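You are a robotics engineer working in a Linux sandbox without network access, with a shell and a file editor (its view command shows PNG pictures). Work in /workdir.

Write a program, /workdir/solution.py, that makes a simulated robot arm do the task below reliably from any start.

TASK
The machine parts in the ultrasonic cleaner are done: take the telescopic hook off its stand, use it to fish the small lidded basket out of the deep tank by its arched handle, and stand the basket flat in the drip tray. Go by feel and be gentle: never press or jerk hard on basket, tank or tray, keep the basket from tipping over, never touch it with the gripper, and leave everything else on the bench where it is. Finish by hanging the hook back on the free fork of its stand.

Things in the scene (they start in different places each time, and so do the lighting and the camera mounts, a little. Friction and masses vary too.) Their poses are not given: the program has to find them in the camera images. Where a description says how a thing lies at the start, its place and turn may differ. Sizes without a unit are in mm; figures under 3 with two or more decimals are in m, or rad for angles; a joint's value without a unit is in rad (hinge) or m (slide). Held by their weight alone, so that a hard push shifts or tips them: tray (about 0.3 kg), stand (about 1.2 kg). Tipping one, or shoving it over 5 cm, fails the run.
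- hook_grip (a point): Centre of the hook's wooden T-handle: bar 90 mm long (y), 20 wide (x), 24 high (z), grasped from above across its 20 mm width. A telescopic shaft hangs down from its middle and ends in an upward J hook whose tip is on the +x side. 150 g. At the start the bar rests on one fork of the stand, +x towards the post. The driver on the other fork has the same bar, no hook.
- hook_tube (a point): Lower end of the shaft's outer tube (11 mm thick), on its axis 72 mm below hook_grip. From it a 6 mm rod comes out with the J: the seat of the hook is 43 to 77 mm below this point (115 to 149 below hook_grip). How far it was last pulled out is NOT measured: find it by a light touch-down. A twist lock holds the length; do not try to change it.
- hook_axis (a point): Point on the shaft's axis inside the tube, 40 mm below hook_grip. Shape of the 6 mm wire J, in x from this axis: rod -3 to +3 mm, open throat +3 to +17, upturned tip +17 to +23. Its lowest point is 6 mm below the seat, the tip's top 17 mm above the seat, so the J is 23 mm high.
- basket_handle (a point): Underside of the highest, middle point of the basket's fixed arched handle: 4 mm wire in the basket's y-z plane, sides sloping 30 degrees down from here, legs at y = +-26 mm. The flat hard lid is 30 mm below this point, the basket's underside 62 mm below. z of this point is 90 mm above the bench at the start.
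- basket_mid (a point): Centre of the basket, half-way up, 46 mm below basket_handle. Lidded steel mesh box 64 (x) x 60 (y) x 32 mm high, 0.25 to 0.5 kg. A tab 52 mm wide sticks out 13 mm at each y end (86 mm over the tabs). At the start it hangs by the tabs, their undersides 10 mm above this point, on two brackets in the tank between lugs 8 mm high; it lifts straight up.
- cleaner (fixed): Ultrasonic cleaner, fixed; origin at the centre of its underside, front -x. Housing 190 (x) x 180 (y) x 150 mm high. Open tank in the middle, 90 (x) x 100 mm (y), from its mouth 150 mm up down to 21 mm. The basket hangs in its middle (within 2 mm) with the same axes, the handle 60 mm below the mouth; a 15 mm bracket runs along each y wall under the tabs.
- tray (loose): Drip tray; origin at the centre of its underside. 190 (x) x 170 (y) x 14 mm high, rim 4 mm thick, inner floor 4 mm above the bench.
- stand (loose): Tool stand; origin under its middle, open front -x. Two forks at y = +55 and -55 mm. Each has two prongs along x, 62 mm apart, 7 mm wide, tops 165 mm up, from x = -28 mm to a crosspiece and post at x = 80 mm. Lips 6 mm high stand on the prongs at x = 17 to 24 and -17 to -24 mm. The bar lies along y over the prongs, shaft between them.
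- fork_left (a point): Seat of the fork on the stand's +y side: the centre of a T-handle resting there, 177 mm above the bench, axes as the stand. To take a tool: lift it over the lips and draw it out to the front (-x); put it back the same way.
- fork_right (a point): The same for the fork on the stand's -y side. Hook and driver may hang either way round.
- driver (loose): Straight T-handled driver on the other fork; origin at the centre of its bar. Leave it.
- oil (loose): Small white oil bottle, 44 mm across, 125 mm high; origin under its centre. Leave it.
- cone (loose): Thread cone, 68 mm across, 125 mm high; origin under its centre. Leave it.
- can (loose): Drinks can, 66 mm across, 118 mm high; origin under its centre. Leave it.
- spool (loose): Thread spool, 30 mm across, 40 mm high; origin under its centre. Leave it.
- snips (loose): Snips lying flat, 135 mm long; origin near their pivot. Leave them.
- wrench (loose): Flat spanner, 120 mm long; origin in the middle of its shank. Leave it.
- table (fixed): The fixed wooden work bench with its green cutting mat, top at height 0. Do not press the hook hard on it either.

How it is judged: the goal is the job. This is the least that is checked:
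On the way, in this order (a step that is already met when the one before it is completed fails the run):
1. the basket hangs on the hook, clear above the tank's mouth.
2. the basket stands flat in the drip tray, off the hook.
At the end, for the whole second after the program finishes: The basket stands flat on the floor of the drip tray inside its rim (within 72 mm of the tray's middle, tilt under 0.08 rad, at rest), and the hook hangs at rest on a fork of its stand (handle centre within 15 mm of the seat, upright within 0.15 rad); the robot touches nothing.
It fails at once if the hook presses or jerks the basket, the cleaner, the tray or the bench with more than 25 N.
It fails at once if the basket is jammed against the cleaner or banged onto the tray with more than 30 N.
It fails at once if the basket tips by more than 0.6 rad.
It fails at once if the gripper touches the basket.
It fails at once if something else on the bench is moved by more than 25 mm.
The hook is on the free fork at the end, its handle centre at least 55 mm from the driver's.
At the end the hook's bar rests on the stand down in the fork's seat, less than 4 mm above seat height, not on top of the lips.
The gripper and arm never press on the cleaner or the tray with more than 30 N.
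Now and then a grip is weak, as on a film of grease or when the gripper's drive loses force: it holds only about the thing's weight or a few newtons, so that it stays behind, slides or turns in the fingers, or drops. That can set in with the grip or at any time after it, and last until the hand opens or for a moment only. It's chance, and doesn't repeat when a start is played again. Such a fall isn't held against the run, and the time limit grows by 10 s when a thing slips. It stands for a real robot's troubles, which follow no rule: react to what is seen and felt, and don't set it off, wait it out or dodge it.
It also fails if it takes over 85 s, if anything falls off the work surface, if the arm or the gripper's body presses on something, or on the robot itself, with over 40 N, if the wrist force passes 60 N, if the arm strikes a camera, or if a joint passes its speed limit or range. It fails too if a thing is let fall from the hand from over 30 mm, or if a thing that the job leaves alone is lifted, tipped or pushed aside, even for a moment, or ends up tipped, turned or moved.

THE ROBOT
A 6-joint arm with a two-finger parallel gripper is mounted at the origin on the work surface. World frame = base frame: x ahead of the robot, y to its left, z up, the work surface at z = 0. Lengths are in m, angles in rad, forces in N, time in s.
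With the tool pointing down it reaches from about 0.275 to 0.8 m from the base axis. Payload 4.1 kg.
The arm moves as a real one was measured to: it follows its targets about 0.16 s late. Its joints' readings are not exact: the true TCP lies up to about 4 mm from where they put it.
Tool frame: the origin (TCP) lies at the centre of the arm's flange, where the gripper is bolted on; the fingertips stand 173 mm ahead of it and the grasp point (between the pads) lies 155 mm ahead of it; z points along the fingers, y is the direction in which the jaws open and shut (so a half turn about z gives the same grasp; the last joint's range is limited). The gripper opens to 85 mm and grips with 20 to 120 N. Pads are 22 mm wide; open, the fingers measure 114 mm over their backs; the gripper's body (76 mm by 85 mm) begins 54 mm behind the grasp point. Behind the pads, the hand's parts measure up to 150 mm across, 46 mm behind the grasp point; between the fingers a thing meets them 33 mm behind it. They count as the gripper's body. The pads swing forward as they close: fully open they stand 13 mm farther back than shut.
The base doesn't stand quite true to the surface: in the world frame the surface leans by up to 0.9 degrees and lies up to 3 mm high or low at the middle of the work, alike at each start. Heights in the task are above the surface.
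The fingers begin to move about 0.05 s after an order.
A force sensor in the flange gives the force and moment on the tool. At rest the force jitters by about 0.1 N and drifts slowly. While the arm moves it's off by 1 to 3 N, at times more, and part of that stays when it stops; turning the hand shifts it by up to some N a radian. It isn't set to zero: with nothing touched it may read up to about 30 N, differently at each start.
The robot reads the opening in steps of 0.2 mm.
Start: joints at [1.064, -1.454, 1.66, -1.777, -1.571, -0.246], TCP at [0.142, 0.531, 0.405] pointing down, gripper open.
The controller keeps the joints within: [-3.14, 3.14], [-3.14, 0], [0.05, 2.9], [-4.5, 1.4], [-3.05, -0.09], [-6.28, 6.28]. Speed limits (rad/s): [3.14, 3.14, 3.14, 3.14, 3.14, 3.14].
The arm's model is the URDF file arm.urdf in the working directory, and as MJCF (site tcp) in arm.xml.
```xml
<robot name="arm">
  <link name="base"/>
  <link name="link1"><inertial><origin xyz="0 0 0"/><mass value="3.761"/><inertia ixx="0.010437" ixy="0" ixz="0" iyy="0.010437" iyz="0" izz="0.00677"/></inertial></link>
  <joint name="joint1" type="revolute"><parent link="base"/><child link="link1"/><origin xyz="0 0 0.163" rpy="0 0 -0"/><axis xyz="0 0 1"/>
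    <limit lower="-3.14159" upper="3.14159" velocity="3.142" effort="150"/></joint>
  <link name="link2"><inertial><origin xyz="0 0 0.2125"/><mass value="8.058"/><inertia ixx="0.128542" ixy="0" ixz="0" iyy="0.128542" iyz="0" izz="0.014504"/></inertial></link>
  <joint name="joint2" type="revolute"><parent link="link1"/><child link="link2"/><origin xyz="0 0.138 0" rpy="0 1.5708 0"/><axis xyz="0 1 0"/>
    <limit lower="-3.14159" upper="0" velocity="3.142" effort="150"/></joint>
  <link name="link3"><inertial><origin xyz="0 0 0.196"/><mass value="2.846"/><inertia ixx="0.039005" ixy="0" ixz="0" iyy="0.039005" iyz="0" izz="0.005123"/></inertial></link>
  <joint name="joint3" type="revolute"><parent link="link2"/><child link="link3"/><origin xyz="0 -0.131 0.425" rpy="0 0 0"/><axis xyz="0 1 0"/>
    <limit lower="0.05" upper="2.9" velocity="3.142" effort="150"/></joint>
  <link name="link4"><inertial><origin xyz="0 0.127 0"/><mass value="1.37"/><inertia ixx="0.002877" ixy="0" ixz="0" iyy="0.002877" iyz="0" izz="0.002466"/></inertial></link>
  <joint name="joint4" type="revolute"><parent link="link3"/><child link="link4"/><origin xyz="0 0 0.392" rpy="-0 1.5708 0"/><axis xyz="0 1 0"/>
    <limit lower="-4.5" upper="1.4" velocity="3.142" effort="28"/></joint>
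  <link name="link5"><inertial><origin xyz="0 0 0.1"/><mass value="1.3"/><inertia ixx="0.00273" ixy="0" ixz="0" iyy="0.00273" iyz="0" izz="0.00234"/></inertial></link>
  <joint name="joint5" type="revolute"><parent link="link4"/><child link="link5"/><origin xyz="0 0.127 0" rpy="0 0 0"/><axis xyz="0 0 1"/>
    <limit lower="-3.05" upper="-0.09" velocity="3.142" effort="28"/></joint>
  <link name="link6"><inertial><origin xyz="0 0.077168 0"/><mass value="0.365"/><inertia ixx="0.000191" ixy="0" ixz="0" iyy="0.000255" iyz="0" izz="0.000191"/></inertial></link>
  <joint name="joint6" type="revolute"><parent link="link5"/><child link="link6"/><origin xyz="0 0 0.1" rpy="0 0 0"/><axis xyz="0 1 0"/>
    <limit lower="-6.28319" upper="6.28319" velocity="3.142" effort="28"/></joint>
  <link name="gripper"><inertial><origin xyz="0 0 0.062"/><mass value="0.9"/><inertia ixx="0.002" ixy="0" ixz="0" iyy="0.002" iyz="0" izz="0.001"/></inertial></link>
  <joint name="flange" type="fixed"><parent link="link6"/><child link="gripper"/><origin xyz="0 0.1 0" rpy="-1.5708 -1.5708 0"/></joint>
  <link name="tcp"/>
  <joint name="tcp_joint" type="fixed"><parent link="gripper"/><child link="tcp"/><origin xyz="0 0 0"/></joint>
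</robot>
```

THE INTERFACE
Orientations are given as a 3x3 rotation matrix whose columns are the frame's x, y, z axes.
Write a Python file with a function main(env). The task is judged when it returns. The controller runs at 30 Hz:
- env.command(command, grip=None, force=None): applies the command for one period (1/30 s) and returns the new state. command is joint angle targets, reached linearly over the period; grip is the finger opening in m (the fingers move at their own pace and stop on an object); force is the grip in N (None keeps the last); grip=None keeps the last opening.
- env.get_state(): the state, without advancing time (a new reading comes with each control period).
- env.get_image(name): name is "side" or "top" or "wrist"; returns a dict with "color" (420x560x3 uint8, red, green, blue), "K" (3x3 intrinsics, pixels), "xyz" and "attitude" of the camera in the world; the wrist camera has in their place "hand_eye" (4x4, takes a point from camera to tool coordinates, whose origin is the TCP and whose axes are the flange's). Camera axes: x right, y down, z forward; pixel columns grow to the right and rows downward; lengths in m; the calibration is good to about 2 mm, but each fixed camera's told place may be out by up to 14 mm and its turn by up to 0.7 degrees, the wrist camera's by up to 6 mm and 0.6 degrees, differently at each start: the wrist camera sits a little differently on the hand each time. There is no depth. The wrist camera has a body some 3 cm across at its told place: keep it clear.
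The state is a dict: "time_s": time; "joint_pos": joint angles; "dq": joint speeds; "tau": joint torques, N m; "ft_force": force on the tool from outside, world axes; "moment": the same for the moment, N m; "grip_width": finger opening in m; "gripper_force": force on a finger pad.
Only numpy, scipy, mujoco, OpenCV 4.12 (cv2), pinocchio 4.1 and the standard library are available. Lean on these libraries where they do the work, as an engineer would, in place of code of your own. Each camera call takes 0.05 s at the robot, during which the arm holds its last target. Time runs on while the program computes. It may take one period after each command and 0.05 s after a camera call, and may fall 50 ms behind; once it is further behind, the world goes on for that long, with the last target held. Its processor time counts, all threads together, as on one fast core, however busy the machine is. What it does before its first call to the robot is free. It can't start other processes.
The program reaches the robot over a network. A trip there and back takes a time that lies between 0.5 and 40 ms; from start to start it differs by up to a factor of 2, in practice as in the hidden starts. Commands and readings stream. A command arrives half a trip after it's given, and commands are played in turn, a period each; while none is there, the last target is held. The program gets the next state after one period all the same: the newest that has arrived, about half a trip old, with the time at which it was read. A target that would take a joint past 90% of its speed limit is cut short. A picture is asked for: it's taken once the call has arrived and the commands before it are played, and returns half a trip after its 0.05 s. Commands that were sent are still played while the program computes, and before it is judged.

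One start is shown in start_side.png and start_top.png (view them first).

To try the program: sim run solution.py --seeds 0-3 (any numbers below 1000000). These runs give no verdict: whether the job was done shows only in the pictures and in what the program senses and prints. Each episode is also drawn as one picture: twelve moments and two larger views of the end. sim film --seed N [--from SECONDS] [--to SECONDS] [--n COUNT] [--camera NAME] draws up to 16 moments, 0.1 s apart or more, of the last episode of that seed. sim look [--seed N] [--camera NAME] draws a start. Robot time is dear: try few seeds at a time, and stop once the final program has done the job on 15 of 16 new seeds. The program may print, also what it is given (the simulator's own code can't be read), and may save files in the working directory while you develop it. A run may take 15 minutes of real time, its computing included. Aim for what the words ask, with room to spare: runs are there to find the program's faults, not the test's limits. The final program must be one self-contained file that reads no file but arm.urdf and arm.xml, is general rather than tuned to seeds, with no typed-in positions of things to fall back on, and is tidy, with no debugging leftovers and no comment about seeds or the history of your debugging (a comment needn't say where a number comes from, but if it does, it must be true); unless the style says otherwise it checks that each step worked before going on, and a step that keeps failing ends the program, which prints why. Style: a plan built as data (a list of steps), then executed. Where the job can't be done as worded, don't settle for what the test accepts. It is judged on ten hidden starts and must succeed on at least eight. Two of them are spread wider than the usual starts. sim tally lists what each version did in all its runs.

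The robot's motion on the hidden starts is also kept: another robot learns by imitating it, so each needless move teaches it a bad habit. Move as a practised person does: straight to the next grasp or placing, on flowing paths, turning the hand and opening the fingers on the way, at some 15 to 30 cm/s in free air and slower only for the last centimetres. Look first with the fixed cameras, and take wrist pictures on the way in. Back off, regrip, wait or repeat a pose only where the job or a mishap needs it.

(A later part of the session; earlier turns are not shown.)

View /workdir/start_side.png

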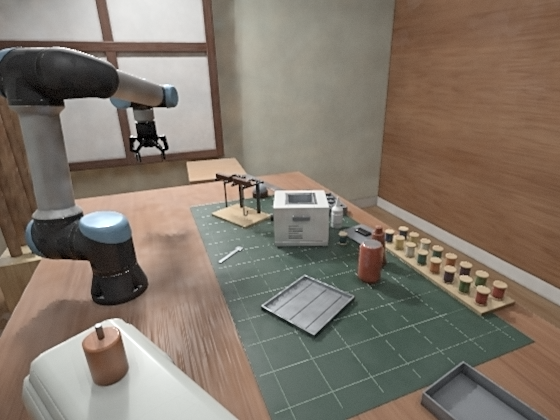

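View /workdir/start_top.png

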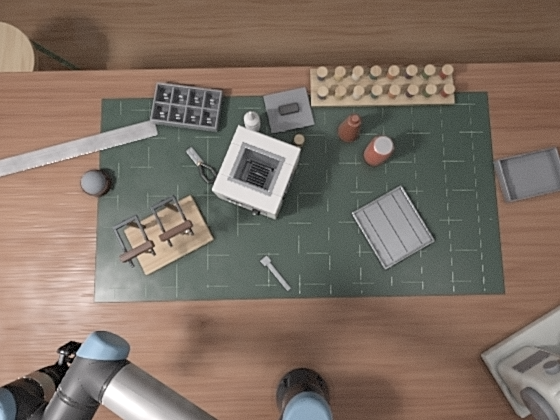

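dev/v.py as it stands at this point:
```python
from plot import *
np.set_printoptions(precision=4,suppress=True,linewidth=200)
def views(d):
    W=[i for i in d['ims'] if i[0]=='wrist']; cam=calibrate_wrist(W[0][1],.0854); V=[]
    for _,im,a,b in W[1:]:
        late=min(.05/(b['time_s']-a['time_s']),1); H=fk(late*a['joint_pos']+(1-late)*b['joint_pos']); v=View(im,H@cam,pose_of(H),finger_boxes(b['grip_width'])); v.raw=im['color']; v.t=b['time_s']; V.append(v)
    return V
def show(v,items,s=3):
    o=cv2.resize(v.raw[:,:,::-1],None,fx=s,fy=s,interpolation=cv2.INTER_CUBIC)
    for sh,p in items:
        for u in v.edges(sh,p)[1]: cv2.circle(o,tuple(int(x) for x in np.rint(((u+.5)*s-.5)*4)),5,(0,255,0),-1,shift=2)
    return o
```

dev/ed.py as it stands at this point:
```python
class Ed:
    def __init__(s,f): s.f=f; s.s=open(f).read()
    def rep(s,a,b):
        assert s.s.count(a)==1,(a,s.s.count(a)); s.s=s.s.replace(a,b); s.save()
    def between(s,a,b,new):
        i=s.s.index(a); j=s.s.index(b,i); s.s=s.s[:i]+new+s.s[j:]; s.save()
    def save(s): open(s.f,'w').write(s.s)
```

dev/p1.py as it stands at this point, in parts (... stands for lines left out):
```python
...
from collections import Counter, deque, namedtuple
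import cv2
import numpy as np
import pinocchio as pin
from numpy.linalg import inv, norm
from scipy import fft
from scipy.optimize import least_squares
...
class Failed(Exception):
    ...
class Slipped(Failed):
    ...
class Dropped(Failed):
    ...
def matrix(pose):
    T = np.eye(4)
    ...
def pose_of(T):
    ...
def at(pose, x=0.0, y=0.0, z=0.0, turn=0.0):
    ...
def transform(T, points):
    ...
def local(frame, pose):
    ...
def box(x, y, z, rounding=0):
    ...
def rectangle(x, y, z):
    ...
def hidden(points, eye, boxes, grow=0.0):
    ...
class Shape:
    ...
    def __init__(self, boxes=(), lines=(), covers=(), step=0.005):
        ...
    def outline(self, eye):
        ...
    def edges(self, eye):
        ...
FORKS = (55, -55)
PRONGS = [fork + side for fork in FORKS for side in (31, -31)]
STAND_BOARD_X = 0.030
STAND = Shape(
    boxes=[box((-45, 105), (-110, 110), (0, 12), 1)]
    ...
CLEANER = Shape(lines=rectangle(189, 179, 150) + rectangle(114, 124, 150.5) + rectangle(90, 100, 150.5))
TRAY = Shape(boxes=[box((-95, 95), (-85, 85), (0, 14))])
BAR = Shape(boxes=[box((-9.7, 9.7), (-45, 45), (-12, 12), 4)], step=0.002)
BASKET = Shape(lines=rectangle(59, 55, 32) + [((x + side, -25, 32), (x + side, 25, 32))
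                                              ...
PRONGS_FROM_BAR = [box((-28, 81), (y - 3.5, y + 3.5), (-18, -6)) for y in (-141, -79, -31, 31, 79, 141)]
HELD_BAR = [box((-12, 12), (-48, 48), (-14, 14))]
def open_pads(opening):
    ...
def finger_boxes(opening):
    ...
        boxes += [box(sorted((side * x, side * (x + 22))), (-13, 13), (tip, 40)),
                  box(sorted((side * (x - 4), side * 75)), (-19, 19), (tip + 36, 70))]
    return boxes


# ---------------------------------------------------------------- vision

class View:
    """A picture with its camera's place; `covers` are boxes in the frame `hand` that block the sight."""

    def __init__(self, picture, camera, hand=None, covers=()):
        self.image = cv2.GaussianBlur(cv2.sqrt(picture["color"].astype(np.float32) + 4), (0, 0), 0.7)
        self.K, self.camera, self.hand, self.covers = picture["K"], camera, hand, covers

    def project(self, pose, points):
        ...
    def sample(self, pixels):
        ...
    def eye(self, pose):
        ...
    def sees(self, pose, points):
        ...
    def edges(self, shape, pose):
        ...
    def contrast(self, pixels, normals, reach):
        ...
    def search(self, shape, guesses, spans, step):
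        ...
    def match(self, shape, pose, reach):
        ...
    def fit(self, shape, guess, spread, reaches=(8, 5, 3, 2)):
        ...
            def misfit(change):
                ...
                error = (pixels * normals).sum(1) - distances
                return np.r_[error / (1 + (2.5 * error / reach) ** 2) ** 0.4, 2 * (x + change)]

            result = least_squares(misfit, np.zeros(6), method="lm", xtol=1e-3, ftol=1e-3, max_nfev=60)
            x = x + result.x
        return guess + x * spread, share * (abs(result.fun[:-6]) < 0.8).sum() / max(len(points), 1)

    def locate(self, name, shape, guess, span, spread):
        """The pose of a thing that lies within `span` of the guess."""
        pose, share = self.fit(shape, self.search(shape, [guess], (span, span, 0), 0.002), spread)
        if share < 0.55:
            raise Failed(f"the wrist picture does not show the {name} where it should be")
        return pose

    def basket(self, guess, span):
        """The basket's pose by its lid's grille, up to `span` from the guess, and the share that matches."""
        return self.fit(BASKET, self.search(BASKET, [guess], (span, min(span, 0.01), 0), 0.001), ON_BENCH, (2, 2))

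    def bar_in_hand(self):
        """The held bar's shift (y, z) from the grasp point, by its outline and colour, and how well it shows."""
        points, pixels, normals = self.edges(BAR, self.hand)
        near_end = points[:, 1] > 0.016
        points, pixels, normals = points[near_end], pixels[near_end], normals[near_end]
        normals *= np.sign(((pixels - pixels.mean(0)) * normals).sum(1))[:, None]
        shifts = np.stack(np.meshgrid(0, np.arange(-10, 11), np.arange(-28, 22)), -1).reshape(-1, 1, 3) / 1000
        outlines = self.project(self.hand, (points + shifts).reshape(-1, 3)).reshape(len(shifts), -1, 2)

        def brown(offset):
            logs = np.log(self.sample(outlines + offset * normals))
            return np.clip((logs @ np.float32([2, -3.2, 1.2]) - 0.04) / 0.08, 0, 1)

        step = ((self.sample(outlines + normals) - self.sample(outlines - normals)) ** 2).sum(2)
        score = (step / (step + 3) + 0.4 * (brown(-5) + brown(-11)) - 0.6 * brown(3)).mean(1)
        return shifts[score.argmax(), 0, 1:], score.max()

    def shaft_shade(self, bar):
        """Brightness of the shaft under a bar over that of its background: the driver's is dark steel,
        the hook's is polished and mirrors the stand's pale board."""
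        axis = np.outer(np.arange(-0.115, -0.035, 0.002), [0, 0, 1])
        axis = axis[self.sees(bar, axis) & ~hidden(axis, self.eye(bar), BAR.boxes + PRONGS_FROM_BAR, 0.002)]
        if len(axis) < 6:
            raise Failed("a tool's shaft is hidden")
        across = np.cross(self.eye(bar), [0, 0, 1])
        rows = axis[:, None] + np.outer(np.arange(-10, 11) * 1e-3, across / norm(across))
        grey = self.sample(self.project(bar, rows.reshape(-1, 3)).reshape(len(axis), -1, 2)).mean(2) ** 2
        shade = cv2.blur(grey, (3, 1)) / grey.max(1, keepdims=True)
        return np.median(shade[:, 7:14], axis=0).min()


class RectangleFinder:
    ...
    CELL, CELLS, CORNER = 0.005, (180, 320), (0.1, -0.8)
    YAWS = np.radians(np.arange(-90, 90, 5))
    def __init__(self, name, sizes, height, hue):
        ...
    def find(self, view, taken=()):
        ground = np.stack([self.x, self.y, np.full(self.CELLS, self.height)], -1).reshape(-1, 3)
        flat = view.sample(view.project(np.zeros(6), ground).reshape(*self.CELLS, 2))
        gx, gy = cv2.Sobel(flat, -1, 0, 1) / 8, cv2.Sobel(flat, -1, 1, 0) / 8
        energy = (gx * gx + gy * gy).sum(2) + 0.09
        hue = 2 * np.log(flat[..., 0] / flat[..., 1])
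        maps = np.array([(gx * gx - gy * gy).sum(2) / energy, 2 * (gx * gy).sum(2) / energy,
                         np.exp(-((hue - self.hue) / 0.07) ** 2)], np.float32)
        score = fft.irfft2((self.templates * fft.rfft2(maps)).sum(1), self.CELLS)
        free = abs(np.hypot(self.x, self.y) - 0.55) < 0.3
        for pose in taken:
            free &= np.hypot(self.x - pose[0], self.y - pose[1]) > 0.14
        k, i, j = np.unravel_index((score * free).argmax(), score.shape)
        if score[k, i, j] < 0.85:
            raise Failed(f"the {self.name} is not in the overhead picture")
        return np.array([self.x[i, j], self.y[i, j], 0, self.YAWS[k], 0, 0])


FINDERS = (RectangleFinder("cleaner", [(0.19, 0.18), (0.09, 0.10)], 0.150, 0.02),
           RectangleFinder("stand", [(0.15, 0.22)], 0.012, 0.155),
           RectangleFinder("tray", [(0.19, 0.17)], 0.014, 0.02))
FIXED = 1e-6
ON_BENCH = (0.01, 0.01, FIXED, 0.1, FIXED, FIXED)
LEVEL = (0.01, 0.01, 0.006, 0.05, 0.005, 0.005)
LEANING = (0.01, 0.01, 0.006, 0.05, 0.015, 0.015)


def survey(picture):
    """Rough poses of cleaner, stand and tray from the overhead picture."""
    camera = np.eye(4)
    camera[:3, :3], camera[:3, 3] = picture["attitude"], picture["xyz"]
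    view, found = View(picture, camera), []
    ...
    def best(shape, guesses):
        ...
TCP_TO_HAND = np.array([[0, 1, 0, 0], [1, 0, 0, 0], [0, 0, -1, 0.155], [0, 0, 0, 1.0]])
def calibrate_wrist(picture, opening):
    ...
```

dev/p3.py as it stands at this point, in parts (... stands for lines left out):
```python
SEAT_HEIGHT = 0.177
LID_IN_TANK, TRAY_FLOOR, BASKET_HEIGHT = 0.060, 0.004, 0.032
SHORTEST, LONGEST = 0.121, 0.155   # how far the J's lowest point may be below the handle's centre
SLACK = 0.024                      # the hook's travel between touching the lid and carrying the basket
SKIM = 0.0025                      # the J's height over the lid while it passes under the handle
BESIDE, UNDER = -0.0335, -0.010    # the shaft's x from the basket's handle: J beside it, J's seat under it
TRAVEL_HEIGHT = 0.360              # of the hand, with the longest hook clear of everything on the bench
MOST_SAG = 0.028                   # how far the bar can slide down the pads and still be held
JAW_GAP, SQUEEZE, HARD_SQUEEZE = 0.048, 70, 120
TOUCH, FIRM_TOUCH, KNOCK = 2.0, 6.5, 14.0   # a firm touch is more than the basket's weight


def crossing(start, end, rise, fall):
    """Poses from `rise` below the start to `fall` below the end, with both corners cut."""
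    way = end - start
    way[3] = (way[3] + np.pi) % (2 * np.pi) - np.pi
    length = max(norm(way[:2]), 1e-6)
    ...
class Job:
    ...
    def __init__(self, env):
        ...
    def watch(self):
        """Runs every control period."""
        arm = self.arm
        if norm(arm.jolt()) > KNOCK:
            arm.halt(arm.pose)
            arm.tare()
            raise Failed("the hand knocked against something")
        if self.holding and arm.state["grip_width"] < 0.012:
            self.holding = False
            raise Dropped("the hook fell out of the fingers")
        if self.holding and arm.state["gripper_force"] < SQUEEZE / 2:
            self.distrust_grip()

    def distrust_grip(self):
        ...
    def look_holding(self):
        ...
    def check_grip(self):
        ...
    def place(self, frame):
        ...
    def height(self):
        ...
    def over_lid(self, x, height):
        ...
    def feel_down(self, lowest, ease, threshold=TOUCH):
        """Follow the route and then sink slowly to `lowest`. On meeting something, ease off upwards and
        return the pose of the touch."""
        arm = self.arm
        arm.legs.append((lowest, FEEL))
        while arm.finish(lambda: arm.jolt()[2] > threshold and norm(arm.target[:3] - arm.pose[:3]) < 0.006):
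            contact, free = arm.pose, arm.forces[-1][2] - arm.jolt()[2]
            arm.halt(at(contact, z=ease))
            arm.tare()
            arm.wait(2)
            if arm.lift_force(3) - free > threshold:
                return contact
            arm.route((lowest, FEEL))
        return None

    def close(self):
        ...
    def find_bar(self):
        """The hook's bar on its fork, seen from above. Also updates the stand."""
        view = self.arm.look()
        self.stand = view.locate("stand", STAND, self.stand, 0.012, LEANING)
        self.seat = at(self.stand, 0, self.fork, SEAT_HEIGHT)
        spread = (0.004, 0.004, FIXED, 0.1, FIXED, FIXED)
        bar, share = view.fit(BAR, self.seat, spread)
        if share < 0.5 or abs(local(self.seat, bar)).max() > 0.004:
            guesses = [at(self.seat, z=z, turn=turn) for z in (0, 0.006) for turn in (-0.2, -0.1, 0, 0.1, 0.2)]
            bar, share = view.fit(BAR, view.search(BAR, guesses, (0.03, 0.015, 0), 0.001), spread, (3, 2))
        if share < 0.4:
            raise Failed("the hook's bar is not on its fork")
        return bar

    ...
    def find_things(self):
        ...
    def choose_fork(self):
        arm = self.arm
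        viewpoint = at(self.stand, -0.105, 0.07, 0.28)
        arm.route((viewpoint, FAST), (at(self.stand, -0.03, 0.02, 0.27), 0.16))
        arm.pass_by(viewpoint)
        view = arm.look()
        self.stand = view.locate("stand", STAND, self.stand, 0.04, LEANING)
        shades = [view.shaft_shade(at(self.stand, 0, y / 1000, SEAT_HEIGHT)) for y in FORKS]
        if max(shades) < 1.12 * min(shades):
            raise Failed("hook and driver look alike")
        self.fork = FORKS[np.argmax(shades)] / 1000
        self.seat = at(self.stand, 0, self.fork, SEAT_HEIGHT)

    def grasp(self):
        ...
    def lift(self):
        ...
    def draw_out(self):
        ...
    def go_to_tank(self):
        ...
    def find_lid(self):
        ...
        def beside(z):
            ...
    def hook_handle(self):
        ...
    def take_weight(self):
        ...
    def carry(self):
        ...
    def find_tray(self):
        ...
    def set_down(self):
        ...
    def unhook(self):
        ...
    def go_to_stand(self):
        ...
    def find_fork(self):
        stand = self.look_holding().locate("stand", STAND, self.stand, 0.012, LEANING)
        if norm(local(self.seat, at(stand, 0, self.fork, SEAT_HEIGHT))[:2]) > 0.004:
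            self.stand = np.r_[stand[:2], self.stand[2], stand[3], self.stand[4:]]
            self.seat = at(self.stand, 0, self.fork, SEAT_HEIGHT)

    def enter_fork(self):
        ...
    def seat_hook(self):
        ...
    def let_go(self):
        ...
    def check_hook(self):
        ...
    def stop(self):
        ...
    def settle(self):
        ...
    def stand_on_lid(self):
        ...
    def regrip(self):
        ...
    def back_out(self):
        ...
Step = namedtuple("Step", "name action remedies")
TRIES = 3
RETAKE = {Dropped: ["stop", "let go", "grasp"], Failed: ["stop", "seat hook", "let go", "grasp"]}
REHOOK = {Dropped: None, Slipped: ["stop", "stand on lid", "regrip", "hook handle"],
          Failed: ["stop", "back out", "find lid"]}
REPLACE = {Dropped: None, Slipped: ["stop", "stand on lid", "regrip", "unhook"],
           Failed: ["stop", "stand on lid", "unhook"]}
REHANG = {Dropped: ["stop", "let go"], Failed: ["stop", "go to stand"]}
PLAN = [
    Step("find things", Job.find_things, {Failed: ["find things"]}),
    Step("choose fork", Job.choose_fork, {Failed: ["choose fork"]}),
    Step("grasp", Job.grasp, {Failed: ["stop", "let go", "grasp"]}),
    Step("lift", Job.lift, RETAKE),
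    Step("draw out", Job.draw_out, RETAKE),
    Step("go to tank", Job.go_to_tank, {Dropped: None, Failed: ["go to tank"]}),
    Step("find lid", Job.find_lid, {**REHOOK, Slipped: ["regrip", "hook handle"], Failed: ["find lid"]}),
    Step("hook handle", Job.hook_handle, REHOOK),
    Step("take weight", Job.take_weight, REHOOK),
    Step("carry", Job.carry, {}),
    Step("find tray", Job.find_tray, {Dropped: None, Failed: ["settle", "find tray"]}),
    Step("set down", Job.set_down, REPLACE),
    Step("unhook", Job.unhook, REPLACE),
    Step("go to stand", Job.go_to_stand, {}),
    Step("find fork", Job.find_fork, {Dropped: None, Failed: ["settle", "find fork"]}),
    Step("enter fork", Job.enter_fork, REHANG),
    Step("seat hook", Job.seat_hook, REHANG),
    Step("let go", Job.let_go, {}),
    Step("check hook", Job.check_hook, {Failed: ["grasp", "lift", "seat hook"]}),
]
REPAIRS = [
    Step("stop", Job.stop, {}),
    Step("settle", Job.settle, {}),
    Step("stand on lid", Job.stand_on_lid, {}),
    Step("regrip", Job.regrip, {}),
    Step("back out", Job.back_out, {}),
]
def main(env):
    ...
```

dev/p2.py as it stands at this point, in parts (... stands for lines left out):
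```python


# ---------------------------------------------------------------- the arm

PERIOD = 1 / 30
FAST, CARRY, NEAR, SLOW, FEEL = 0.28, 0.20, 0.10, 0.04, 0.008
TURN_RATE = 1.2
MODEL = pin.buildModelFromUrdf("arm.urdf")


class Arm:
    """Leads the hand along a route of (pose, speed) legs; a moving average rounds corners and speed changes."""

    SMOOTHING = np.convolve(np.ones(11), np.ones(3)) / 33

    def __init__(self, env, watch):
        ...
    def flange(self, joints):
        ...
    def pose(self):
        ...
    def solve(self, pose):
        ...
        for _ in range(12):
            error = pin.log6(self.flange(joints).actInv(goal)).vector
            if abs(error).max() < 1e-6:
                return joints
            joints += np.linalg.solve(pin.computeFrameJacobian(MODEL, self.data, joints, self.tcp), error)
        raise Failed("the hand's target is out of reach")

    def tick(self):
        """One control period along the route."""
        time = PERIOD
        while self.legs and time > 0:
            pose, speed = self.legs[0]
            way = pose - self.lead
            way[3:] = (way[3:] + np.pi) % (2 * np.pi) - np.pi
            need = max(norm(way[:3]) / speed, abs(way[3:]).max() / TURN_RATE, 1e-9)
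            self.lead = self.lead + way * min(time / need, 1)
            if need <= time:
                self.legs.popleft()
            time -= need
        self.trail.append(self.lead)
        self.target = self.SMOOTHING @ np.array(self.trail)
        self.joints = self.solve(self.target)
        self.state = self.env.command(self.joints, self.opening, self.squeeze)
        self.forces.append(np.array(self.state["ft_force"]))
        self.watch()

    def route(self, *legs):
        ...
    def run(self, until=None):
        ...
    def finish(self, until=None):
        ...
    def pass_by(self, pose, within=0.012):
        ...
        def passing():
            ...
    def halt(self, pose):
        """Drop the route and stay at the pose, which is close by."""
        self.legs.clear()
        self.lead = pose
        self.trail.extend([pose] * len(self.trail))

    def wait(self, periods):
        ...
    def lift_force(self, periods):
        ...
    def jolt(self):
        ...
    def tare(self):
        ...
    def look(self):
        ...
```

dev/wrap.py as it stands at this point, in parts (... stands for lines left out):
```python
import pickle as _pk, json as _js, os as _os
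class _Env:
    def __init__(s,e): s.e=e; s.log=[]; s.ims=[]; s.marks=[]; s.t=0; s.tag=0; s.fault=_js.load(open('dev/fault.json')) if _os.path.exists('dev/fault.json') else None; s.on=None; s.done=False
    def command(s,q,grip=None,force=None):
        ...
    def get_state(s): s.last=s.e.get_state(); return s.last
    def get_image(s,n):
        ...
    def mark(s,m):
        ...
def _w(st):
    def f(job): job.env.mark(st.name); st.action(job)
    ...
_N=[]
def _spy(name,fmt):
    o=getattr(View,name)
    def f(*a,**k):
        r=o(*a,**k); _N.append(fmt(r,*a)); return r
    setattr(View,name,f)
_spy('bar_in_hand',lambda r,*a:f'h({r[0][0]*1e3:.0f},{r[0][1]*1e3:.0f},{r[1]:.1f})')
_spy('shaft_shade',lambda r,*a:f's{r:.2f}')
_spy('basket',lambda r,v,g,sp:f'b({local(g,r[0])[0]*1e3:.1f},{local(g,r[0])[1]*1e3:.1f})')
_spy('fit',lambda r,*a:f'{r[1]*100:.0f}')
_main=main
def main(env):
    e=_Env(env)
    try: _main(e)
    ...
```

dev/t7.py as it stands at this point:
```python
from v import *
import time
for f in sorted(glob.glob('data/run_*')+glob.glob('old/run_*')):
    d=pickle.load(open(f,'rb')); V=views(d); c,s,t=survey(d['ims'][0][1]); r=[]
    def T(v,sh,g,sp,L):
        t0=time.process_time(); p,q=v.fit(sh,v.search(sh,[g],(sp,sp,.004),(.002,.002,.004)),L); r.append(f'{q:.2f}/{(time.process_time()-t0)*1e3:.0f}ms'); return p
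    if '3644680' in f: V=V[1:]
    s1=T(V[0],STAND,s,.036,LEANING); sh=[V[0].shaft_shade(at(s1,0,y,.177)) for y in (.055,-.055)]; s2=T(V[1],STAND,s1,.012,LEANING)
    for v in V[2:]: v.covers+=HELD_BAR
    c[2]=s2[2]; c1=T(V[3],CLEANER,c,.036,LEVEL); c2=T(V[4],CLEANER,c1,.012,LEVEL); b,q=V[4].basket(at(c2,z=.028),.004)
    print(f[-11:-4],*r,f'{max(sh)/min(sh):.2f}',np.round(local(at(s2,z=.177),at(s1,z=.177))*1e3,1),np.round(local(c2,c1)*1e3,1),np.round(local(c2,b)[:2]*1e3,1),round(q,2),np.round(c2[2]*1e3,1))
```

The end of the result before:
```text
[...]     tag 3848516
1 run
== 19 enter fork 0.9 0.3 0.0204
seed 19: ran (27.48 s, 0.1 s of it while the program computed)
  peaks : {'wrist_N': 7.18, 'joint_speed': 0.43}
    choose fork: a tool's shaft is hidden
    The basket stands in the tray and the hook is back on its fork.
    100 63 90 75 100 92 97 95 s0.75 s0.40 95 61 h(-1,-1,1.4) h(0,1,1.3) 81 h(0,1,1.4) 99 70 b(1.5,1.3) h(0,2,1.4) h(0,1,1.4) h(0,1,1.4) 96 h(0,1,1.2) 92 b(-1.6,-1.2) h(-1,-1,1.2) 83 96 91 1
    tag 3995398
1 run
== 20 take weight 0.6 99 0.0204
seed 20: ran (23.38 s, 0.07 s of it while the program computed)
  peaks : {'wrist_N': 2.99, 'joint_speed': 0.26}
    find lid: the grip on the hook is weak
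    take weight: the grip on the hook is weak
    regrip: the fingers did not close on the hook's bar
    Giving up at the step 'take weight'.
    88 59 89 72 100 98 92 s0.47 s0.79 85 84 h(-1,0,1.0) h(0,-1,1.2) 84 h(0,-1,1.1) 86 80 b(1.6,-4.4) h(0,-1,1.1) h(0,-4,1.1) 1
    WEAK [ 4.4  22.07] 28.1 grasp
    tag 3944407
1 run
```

```bash
cd /workdir; cat > dev/t7.py <<'E'
from v import *
d=load(3669663); V=views(d); c,s,t=survey(d['ims'][0][1]); o=[]; print(s,d['marks'])
W=[i for i in d['ims'] if i[0]=='wrist'][0][1]; print((calibrate_wrist(W,.0854)-inv(TCP_TO_HAND)@W['hand_eye'])[:3,3])
S=V[0].locate('s',STAND,s,.036,LEANING); print(S,local(S,V[0].hand)); o.append(show(V[0],[(STAND,S)],2))
S=V[1].locate('s',STAND,S,.012,LEANING); print(S,local(S,V[1].hand)); o.append(show(V[1],[(STAND,S)],2))
cv2.imwrite('pics/z.png',np.hstack(o))
for q,g,st in d['log'][-32:]: print(round(st['time_s'],2),local(S,pose_of(fk(q))),local(S,pose_of(fk(st['joint_pos']))),st['ft_force'],st['grip_width'])
E
python dev/t7.py
```

View /workdir/pics/z.png

View /workdir/pics/p20.png

```text
[ 0.4728  0.3859 -0.      0.7918 -0.     -0.    ] [(0, 'find things'), (0, 'choose fork'), (1.65, 'grasp'), (3.5417, 'stop'), (3.5417, 'let go'), (3.575, 'stop'), (3.575, 'let go'), (3.6417, 'stop'), (3.6417, 'let go')]
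[ 0.0018  0.0026 -0.0026]
[ 0.4889  0.3969  0.0032  0.7755  0.0041 -0.0018] [-0.1052  0.0734  0.2746]
[ 0.4848  0.3973  0.0045  0.7759  0.019  -0.0069] [-0.0063 -0.0523  0.2424]
2.57 [-0.0058 -0.0531  0.2443] [-0.0212 -0.0329  0.2534] [13.8549 -0.319  12.3201] 0.048006
2.6 [-0.0041 -0.0553  0.2419] [-0.0179 -0.0373  0.2519] [13.8903 -0.7833 11.875 ] 0.048006
2.63 [-0.0028 -0.0569  0.2393] [-0.0148 -0.0413  0.2503] [14.3365 -0.9337 11.6238] 0.048006
2.67 [-0.0018 -0.0581  0.2365] [-0.0121 -0.0449  0.2485] [15.1353 -0.3846 11.5487] 0.048006
2.7 [-0.0012 -0.0588  0.2335] [-0.0096 -0.0481  0.2465] [14.9352 -1.1352 11.8701] 0.048006
2.73 [-0.0009 -0.0592  0.2303] [-0.0075 -0.0508  0.2443] [14.1439 -1.7641 11.6323] 0.048006
2.84 [-0.0009 -0.0592  0.2271] [-0.0031 -0.0565  0.2363] [13.8379 -0.9639 10.6285] 0.048006
2.88 [-0.0011 -0.0592  0.2241] [-0.0024 -0.0574  0.2343] [14.7851 -0.0109 10.6064] 0.048006
2.91 [-0.0017 -0.0592  0.2214] [-0.0019 -0.058   0.2327] [14.9584 -0.3482 11.9902] 0.048006
2.94 [-0.0026 -0.0592  0.2191] [-0.0016 -0.0584  0.2309] [14.7051 -0.4976 12.913 ] 0.048006
2.98 [-0.0037 -0.0592  0.2171] [-0.0014 -0.0587  0.229 ] [14.234  -0.123  12.6262] 0.048006
3.01 [-0.0052 -0.0592  0.2154] [-0.0015 -0.0589  0.2268] [14.1674 -0.0837 11.6175] 0.048006
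3.04 [-0.007  -0.0593  0.2141] [-0.0018 -0.059   0.2245] [14.0952 -0.1764 11.9562] 0.048006
3.08 [-0.0091 -0.0593  0.2131] [-0.0024 -0.0591  0.2222] [13.9323 -0.3195 12.1403] 0.048006
3.11 [-0.0113 -0.0593  0.2123] [-0.0033 -0.0591  0.2201] [14.1189 -0.063  11.5692] 0.048006
3.14 [-0.0136 -0.0593  0.2115] [-0.0044 -0.0592  0.2183] [14.4554 -0.1902 12.1924] 0.048006
3.17 [-0.0159 -0.0594  0.2108] [-0.0058 -0.0592  0.2166] [13.503  -1.7423 12.0972] 0.048006
3.21 [-0.0181 -0.0594  0.2099] [-0.0075 -0.0592  0.2152] [13.3713 -0.9408 11.9686] 0.048006
3.24 [-0.0202 -0.0594  0.2088] [-0.0093 -0.0593  0.214 ] [13.6698 -0.8367 11.7069] 0.048006
3.27 [-0.0219 -0.0595  0.2074] [-0.0113 -0.0593  0.213 ] [14.5076 -0.483  12.0722] 0.048006
3.31 [-0.0233 -0.0595  0.2057] [-0.0133 -0.0594  0.212 ] [14.2187 -0.0437 11.4488] 0.048006
3.34 [-0.0244 -0.0595  0.2037] [-0.0153 -0.0594  0.211 ] [13.69   -0.6057 11.5677] 0.048006
3.38 [-0.0252 -0.0595  0.2016] [-0.0173 -0.0594  0.2099] [13.8766 -0.7975 12.1551] 0.048006
3.41 [-0.0257 -0.0595  0.1993] [-0.019  -0.0595  0.2087] [13.7076 -0.8179 12.6577] 0.048006
3.44 [-0.026  -0.0595  0.1969] [-0.0206 -0.0595  0.2072] [13.9282 -1.061  12.1045] 0.048006
3.48 [-0.026  -0.0595  0.1945] [-0.022  -0.0595  0.2056] [13.6539 -1.0271 12.0617] 0.048006
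3.51 [-0.026  -0.0595  0.1923] [-0.0231 -0.0595  0.2037] [13.8732 -0.7793 11.5291] 0.048006
3.54 [-0.026  -0.0595  0.1903] [-0.0239 -0.0595  0.2018] [16.0483  2.6404 30.6893] 0.048006
3.58 [-0.026  -0.0595  0.1903] [-0.0236 -0.0596  0.201 ] [13.9486  5.1629 45.2913] 0.048006
3.61 [-0.026  -0.0595  0.1903] [-0.0233 -0.0597  0.2003] [12.0013  5.8784 58.8325] 0.048006
3.64 [-0.026  -0.0595  0.1903] [-0.0229 -0.0597  0.1998] [12.1125  8.0183 68.6006] 0.048006
3.67 [-0.026  -0.0595  0.1903] [-0.0226 -0.0598  0.1994] [12.7431  9.1511 74.5792] 0.048006
```

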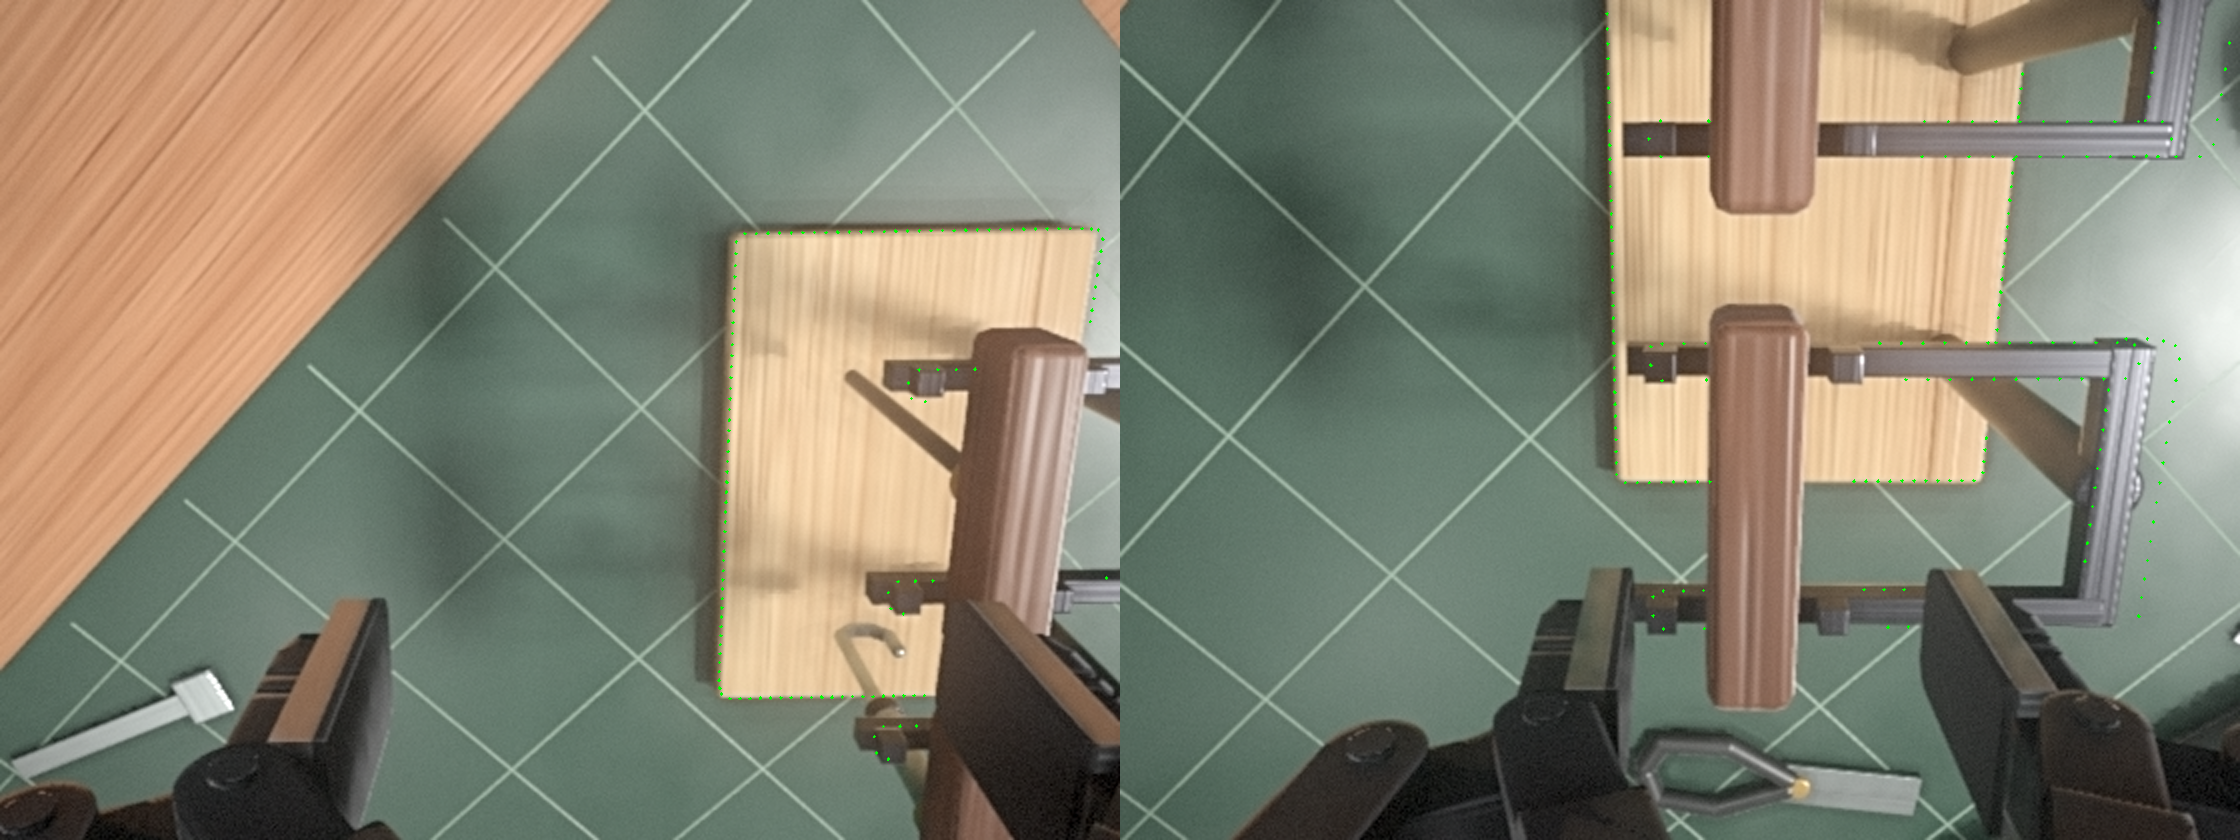

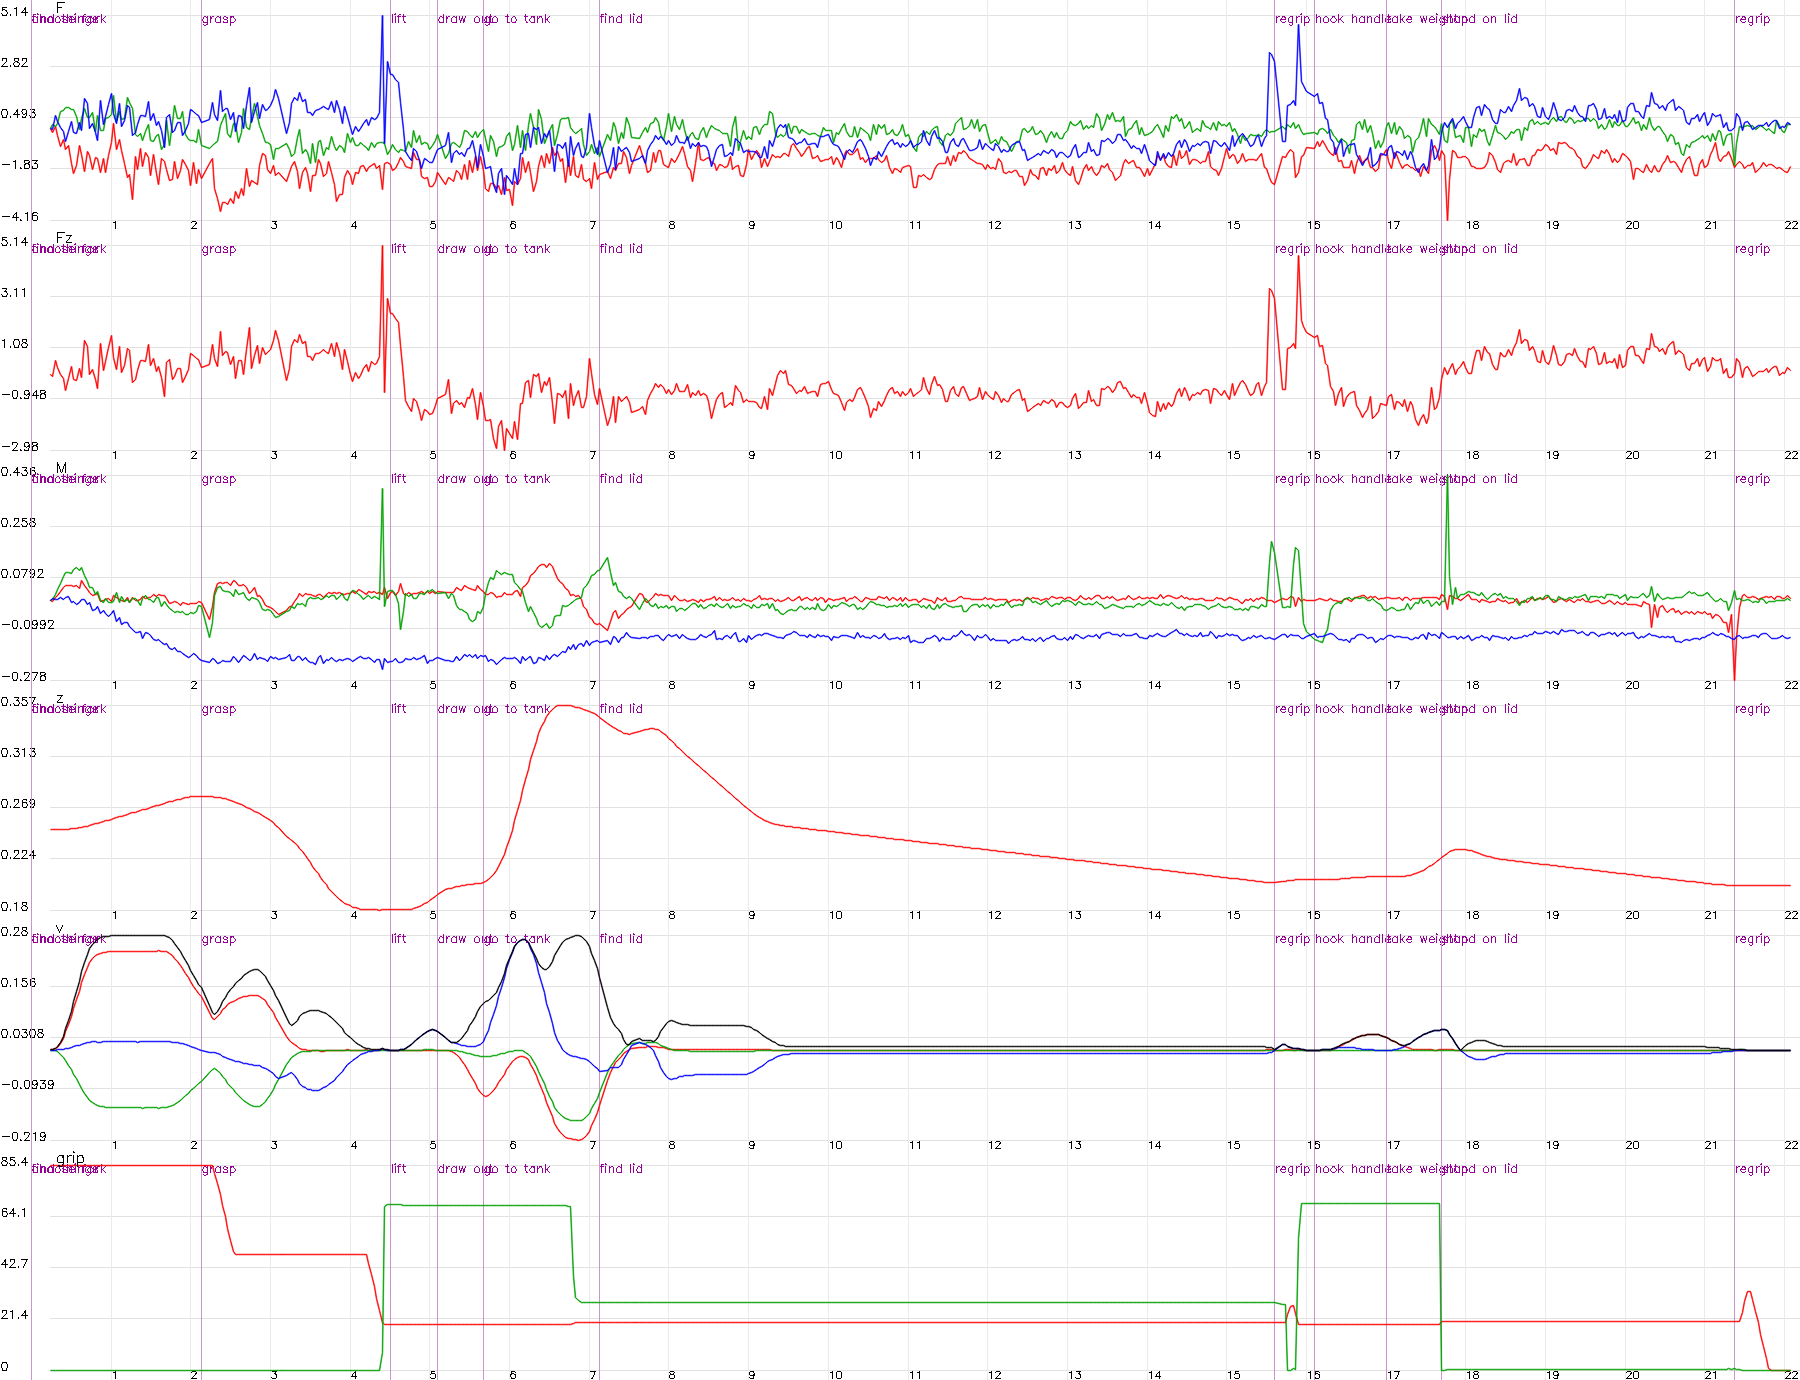

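```bash
cd /workdir; python - <<'E'
import sys; sys.path.insert(0,'dev'); from ed import Ed
e=Ed('dev/p1.py')
e.between("    def locate(self","    def basket(self",'''    def locate(self, name, shape, guess, span, least=0.5):
        """The pose of a thing within `span` of the guess; at `least` this share of its edges must match."""
        guess = self.search(shape, [guess], (span, span, 0.004), (0.002, 0.002, 0.004))
        pose, share = self.fit(shape, guess, LEVEL)
        if share < least:
            raise Failed(f"the wrist picture does not show the {name} where it should be")
        return pose

    def leaning_stand(self, guess):
        """The stand's pose from above, where its board and forks together show how it leans."""
        guesses = [np.r_[guess[:4], pitch, 0] for pitch in (-0.024, -0.012, 0, 0.012, 0.024)]
        pose, share = self.fit(STAND, self.search(STAND, guesses, (0.009, 0.009, 0.003), (0.001, 0.001, 0.003)), LEANING)
        if share < 0.6:
            raise Failed("the wrist picture does not show the stand where it should be")
        return pose

    def brown(self, pixels):
        """How much the pixels have the red-brown of a T-handle, from 0 to 1."""
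        return np.clip((np.log(self.sample(pixels)) @ np.float32([2, -3.2, 1.2]) - 0.04) / 0.08, 0, 1)

    def bar_on_fork(self, seat):
        """The pose of the bar that lies on this fork: roughly by its colour, then by its edges."""
        inside = [(x, y, 11) for x in (-7, -3, 3, 7) for y in range(-40, 41, 10)]
        outside = [(x, y, 6) for x in (-14, 14) for y in range(-40, 41, 10)]
        outside += [(x, y, 6) for x in (-6, -2, 2, 6) for y in (-52, 52)]
        shifts = np.stack(np.meshgrid(np.arange(-28, 29, 2), np.arange(-14, 15, 2), 0), -1).reshape(-1, 1, 3)
        points = (np.array(inside + outside) + shifts) / 1000
        brown = self.brown(self.project(seat, points.reshape(-1, 3)).reshape(len(shifts), -1, 2))
        score = brown[:, :len(inside)].mean(1) - brown[:, len(inside):].mean(1)
        guess = at(seat, *shifts[score.argmax(), 0] / 1000)
        guesses = [at(guess, turn=turn) for turn in (-0.12, -0.06, 0, 0.06, 0.12)]
        guess = self.search(BAR, guesses, (0.003, 0.006, 0), [0.001] * 3)
        bar, share = self.fit(BAR, guess, (0.004, 0.004, FIXED, 0.1, FIXED, FIXED), (3, 2))
        if score.max() < 0.35 or share < 0.4:
            raise Failed("the hook's bar is not on its fork")
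        return bar

''')
e.between("        def brown(offset)","        return shifts[score.argmax(), 0, 1:]",'''        step = ((self.sample(outlines + normals) - self.sample(outlines - normals)) ** 2).sum(2)
        score = step / (step + 3)
        for offset, weight in ((-11, 0.4), (-5, 0.4), (3, -0.6)):
            score += weight * self.brown(outlines + offset * normals)
        score = score.mean(1)
''')
e.rep(".reshape(len(shifts), -1, 2)\n\n        step",".reshape(len(shifts), -1, 2)\n        step")
e.rep('''            raise Failed("a tool's shaft is hidden")''','''            return None''')
e.rep('''mirrors the stand's pale board."""''','''mirrors the stand's pale board. None if the rod is hidden."""''')
e.rep('''FIXED = 1e-6
ON_BENCH = (0.01, 0.01, FIXED, 0.1, FIXED, FIXED)
LEVEL = (0.01, 0.01, 0.006, 0.05, 0.005, 0.005)
LEANING = (0.01, 0.01, 0.006, 0.05, 0.015, 0.015)
''','')
e.rep('''class View:''','''# How far each part of a guessed pose may be out.
FIXED = 1e-6
ON_BENCH = (0.01, 0.01, FIXED, 0.1, FIXED, FIXED)
LEVEL = (0.01, 0.01, 0.006, 0.05, 0.003, 0.003)
LEANING = (0.01, 0.01, 0.006, 0.05, 0.012, 0.012)


class View:''')
e=Ed('dev/p2.py')
e.rep('''    def tick(self):
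        """One control period along the route."""''','''    def advance(self):
        """One control period along the route."""''')
e.rep('''        self.watch()
''','''
    def tick(self):
        self.advance()
        if norm(self.jolt()) > KNOCK:
            pose = self.pose
            way = self.target[:3] - pose[:3]
            pose[:3] -= 0.002 * way / max(norm(way), 1e-4)
            self.halt(pose)
            for _ in range(8):
                self.advance()
            self.tare()
            raise Failed("the hand knocked against something")
        self.watch()
''')
e.rep("self.lead = pose\n","self.target = self.lead = pose\n")
e.rep("TURN_RATE = 1.2\n","TURN_RATE = 1.2\nTOUCH, FIRM_TOUCH, KNOCK = 2.0, 6.5, 14.0   # a firm touch is more than the basket's weight\n")
e=Ed('dev/p3.py')
e.rep("TOUCH, FIRM_TOUCH, KNOCK = 2.0, 6.5, 14.0   # a firm touch is more than the basket's weight\n","")
e.between("        if norm(arm.jolt()) > KNOCK","        if self.holding and arm.state[\"grip_w","")
e.between("        self.stand = view.locate(\"stand\", STAND, self.stand, 0.012","    # -----",'''        self.stand = view.leaning_stand(self.stand)
        self.seat = at(self.stand, 0, self.fork, SEAT_HEIGHT)
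        return view.bar_on_fork(self.seat)

''')
e.s=e.s.replace("0.036, LEANING)","0.036)").replace(", LEVEL","").replace('locate("stand", STAND, self.stand, 0.012, LEANING)','locate("stand", STAND, self.stand, 0.012)')
e.between("        left, right = (view","        self.seat = at(self.stand",'''        left, right = (view.shaft_shade(at(self.stand, 0, y / 1000, SEAT_HEIGHT)) for y in FORKS)
        # The nearer rod is seen more steeply and mirrors more of the board.
        hook_is_left = (0 if left is None else left - 0.61) - (0 if right is None else right - 0.53)
        if abs(hook_is_left) < 0.06:
            raise Failed("hook and driver cannot be told apart")
        self.fork = FORKS[0 if hook_is_left > 0 else 1] / 1000
''')
e.rep("(beside(0.318), 0.16)","(beside(min(0.318, local(self.site, arm.lead)[2] - self.sag + 0.01)), 0.16)") if 0 else None
e=Ed('dev/wrap.py'); e.rep("f's{r:.2f}'","f's{r or 0:.2f}'"); e.rep(",_os.environ.get('OPENBLAS_NUM_THREADS')","")
E
cat > dev/t7.py <<'E'
from v import *
import time
for f in sorted(glob.glob('data/run_*')+glob.glob('old/run_*')):
    d=pickle.load(open(f,'rb')); V=views(d); c,s,t=survey(d['ims'][0][1])
    s1=V[0].locate('s',STAND,s,.036); sh=[V[0].shaft_shade(at(s1,0,y,.177)) for y in (.055,-.055)]
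    ev=(sh[0]-.61 if sh[0] else 0)-(sh[1]-.53 if sh[1] else 0); y=.055*np.sign(ev); r=[]
    for v in [v for v in V[1:] if abs(local(at(s1,0,y,.245),v.hand)).max()<.02]:
        t0=time.process_time(); s2=v.leaning_stand(s1); seat=at(s2,0,y,.177); b=v.bar_on_fork(seat); t0=time.process_time()-t0
        r.append(f'| {np.round(s2[4:]*1e3)} {v.fit(STAND,s2,LEANING,(2,))[1]:.2f} {np.round(local(seat,at(s1,0,y,.177))*1e3)} bar {np.round(local(seat,b)[:2]*1e3,1)} {(b[3]-seat[3]):.3f} {t0*1e3:.0f}ms')
    print(f[-11:-4],f'{ev:5.2f}',np.round(local(s1,V[0].hand)[:2]*1e3),*r)
E
python dev/t7.py
```

```text
3644680 -0.52 [-136.   64.] | [-21.   2.] 0.85 [ 5. -0.  3.] bar [ 0.3 -0. ] 0.010 287ms | [-22.   1.] 0.90 [ 5. -1.  2.] bar [ 1.  -0.2] 0.007 197ms
3669663 -0.29 [-104.   74.] | [-15. -11.] 0.91 [ 5. -4.  1.] bar [-0.2 -0.3] 0.003 320ms
3736974  0.20 [-96.  77.] | [ -5. -12.] 0.89 [ 3. -5.  2.] bar [-0.  -0.7] 0.009 336ms | [ -9. -13.] 0.96 [ 5. -4.  2.] bar [ 1.1 -0.8] -0.002 223ms
3773960  0.26 [-95.  87.] | [ -8. -10.] 0.93 [ 1. -3.  0.] bar [ 0.1 -0.5] -0.003 241ms | [ -7. -11.] 0.95 [ 1. -3.  0.] bar [-0.5 -0.5] -0.005 182ms
3848516  0.42 [-92.  77.] | [-15.  -2.] 0.89 [ 3. -2.  1.] bar [ 0.  -2.8] -0.002 301ms | [-16.  -1.] 0.90 [ 4. -2.  0.] bar [-0.4 -8. ] -0.008 213ms
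3919437 -0.30 [-122.   77.] | [-10.   5.] 0.90 [ 3. -1. -1.] bar [ 0.2 -0.1] 0.005 274ms | [-9.  4.] 0.84 [ 2. -1. -1.] bar [-0.7  0. ] -0.009 191ms
3944407 -0.40 [-99.  63.] | [-11.  -7.] 0.87 [ 3. -1.  1.] bar [-0.1 -0.1] -0.003 372ms
3954490  0.23 [-115.   73.] | [-16.   4.] 0.93 [ 4. -2.  0.] bar [ 0.2 -0.2] -0.000 240ms | [-16.   4.] 0.96 [ 3. -2.  0.] bar [-0.2  0. ] -0.006 222ms | [-16.   3.] 0.95 [ 3. -2.  0.] bar [ 0.3 -0.1] -0.003 181ms
3960441 -0.34 [-88.  78.] | [-19.   3.] 0.89 [ 3.  0. -0.] bar [ 0.1 -0.2] 0.005 319ms | [-18.   3.] 0.88 [ 2.  1. -0.] bar [ 0.2 -1.2] 0.002 176ms
3995398  0.15 [-81.  79.] | [-11.   3.] 0.95 [ 2. -1.  2.] bar [-0.6 -0.4] 0.001 377ms | [-11.   3.] 0.96 [ 3. -2.  1.] bar [-0.9  0.1] -0.005 143ms
3527147  0.32 [-123.   67.] | [-13.  -5.] 0.95 [ 3. -1.  2.] bar [ 0.  -2.1] 0.002 376ms | [-13.  -6.] 0.96 [ 3. -1.  2.] bar [0.3 1.1] -0.005 153ms
3578224 -0.16 [-109.   97.] | [-12.  -9.] 0.91 [ 1. -2. -1.] bar [ 0.7 -0.6] 0.010 305ms | [-12. -10.] 0.89 [ 1. -2. -1.] bar [ 0.4 -0.2] 0.009 161ms
3605196 -0.21 [-115.   81.] | [-11.  -7.] 0.90 [ 3. -1.  2.] bar [ 0.4 -0.3] 0.006 284ms
3720071  0.29 [-99.  72.] | [-12.  -7.] 0.96 [ 3. -3. -0.] bar [-0.2 -0.6] 0.003 305ms | [-11.  -8.] 0.96 [ 2. -3.  0.] bar [-0.3  0.7] 0.009 160ms
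3761546 -0.43 [-92.  72.] | [-19.  -5.] 0.90 [ 3. -1.  3.] bar [ 0.6 -3.8] 0.004 349ms | [-19.  -6.] 0.88 [ 3. -2.  1.] bar [ 1.1 -1.1] 0.008 158ms
3773397 -0.34 [-100.   75.] | [-16.   7.] 0.85 [ 3.  0. -0.] bar [ 0.  -5.9] -0.000 271ms | [-16.   6.] 0.89 [ 3.  0. -1.] bar [-0.   0.6] -0.000 186ms
3882588  0.29 [-107.   68.] | [-7. -8.] 0.94 [ 2. -2.  0.] bar [-0.  -0.4] 0.002 285ms | [-7. -8.] 0.94 [ 1. -2.  0.] bar [-0.4 -1. ] 0.007 190ms
3937314 -0.57 [-114.   72.] | [-19.  -3.] 0.93 [2. 0. 3.] bar [0.1 0.1] 0.000 283ms | [-17.  -3.] 0.91 [1. 0. 2.] bar [0.1 0.2] -0.006 124ms
3955724  0.39 [-120.   74.] | [-9. -6.] 0.90 [ 3. -2.  1.] bar [ 0.3 -0.3] 0.001 393ms | [-9. -7.] 0.94 [ 3. -2.  1.] bar [-0.3  0.1] -0.001 183ms
3992960  0.26 [-98.  75.] | [-7. -8.] 0.88 [ 4. -2. -3.] bar [ 0.1 -0.5] -0.001 318ms | [-6. -8.] 0.92 [ 4. -3. -3.] bar [-0.6  0.2] 0.007 172ms
```

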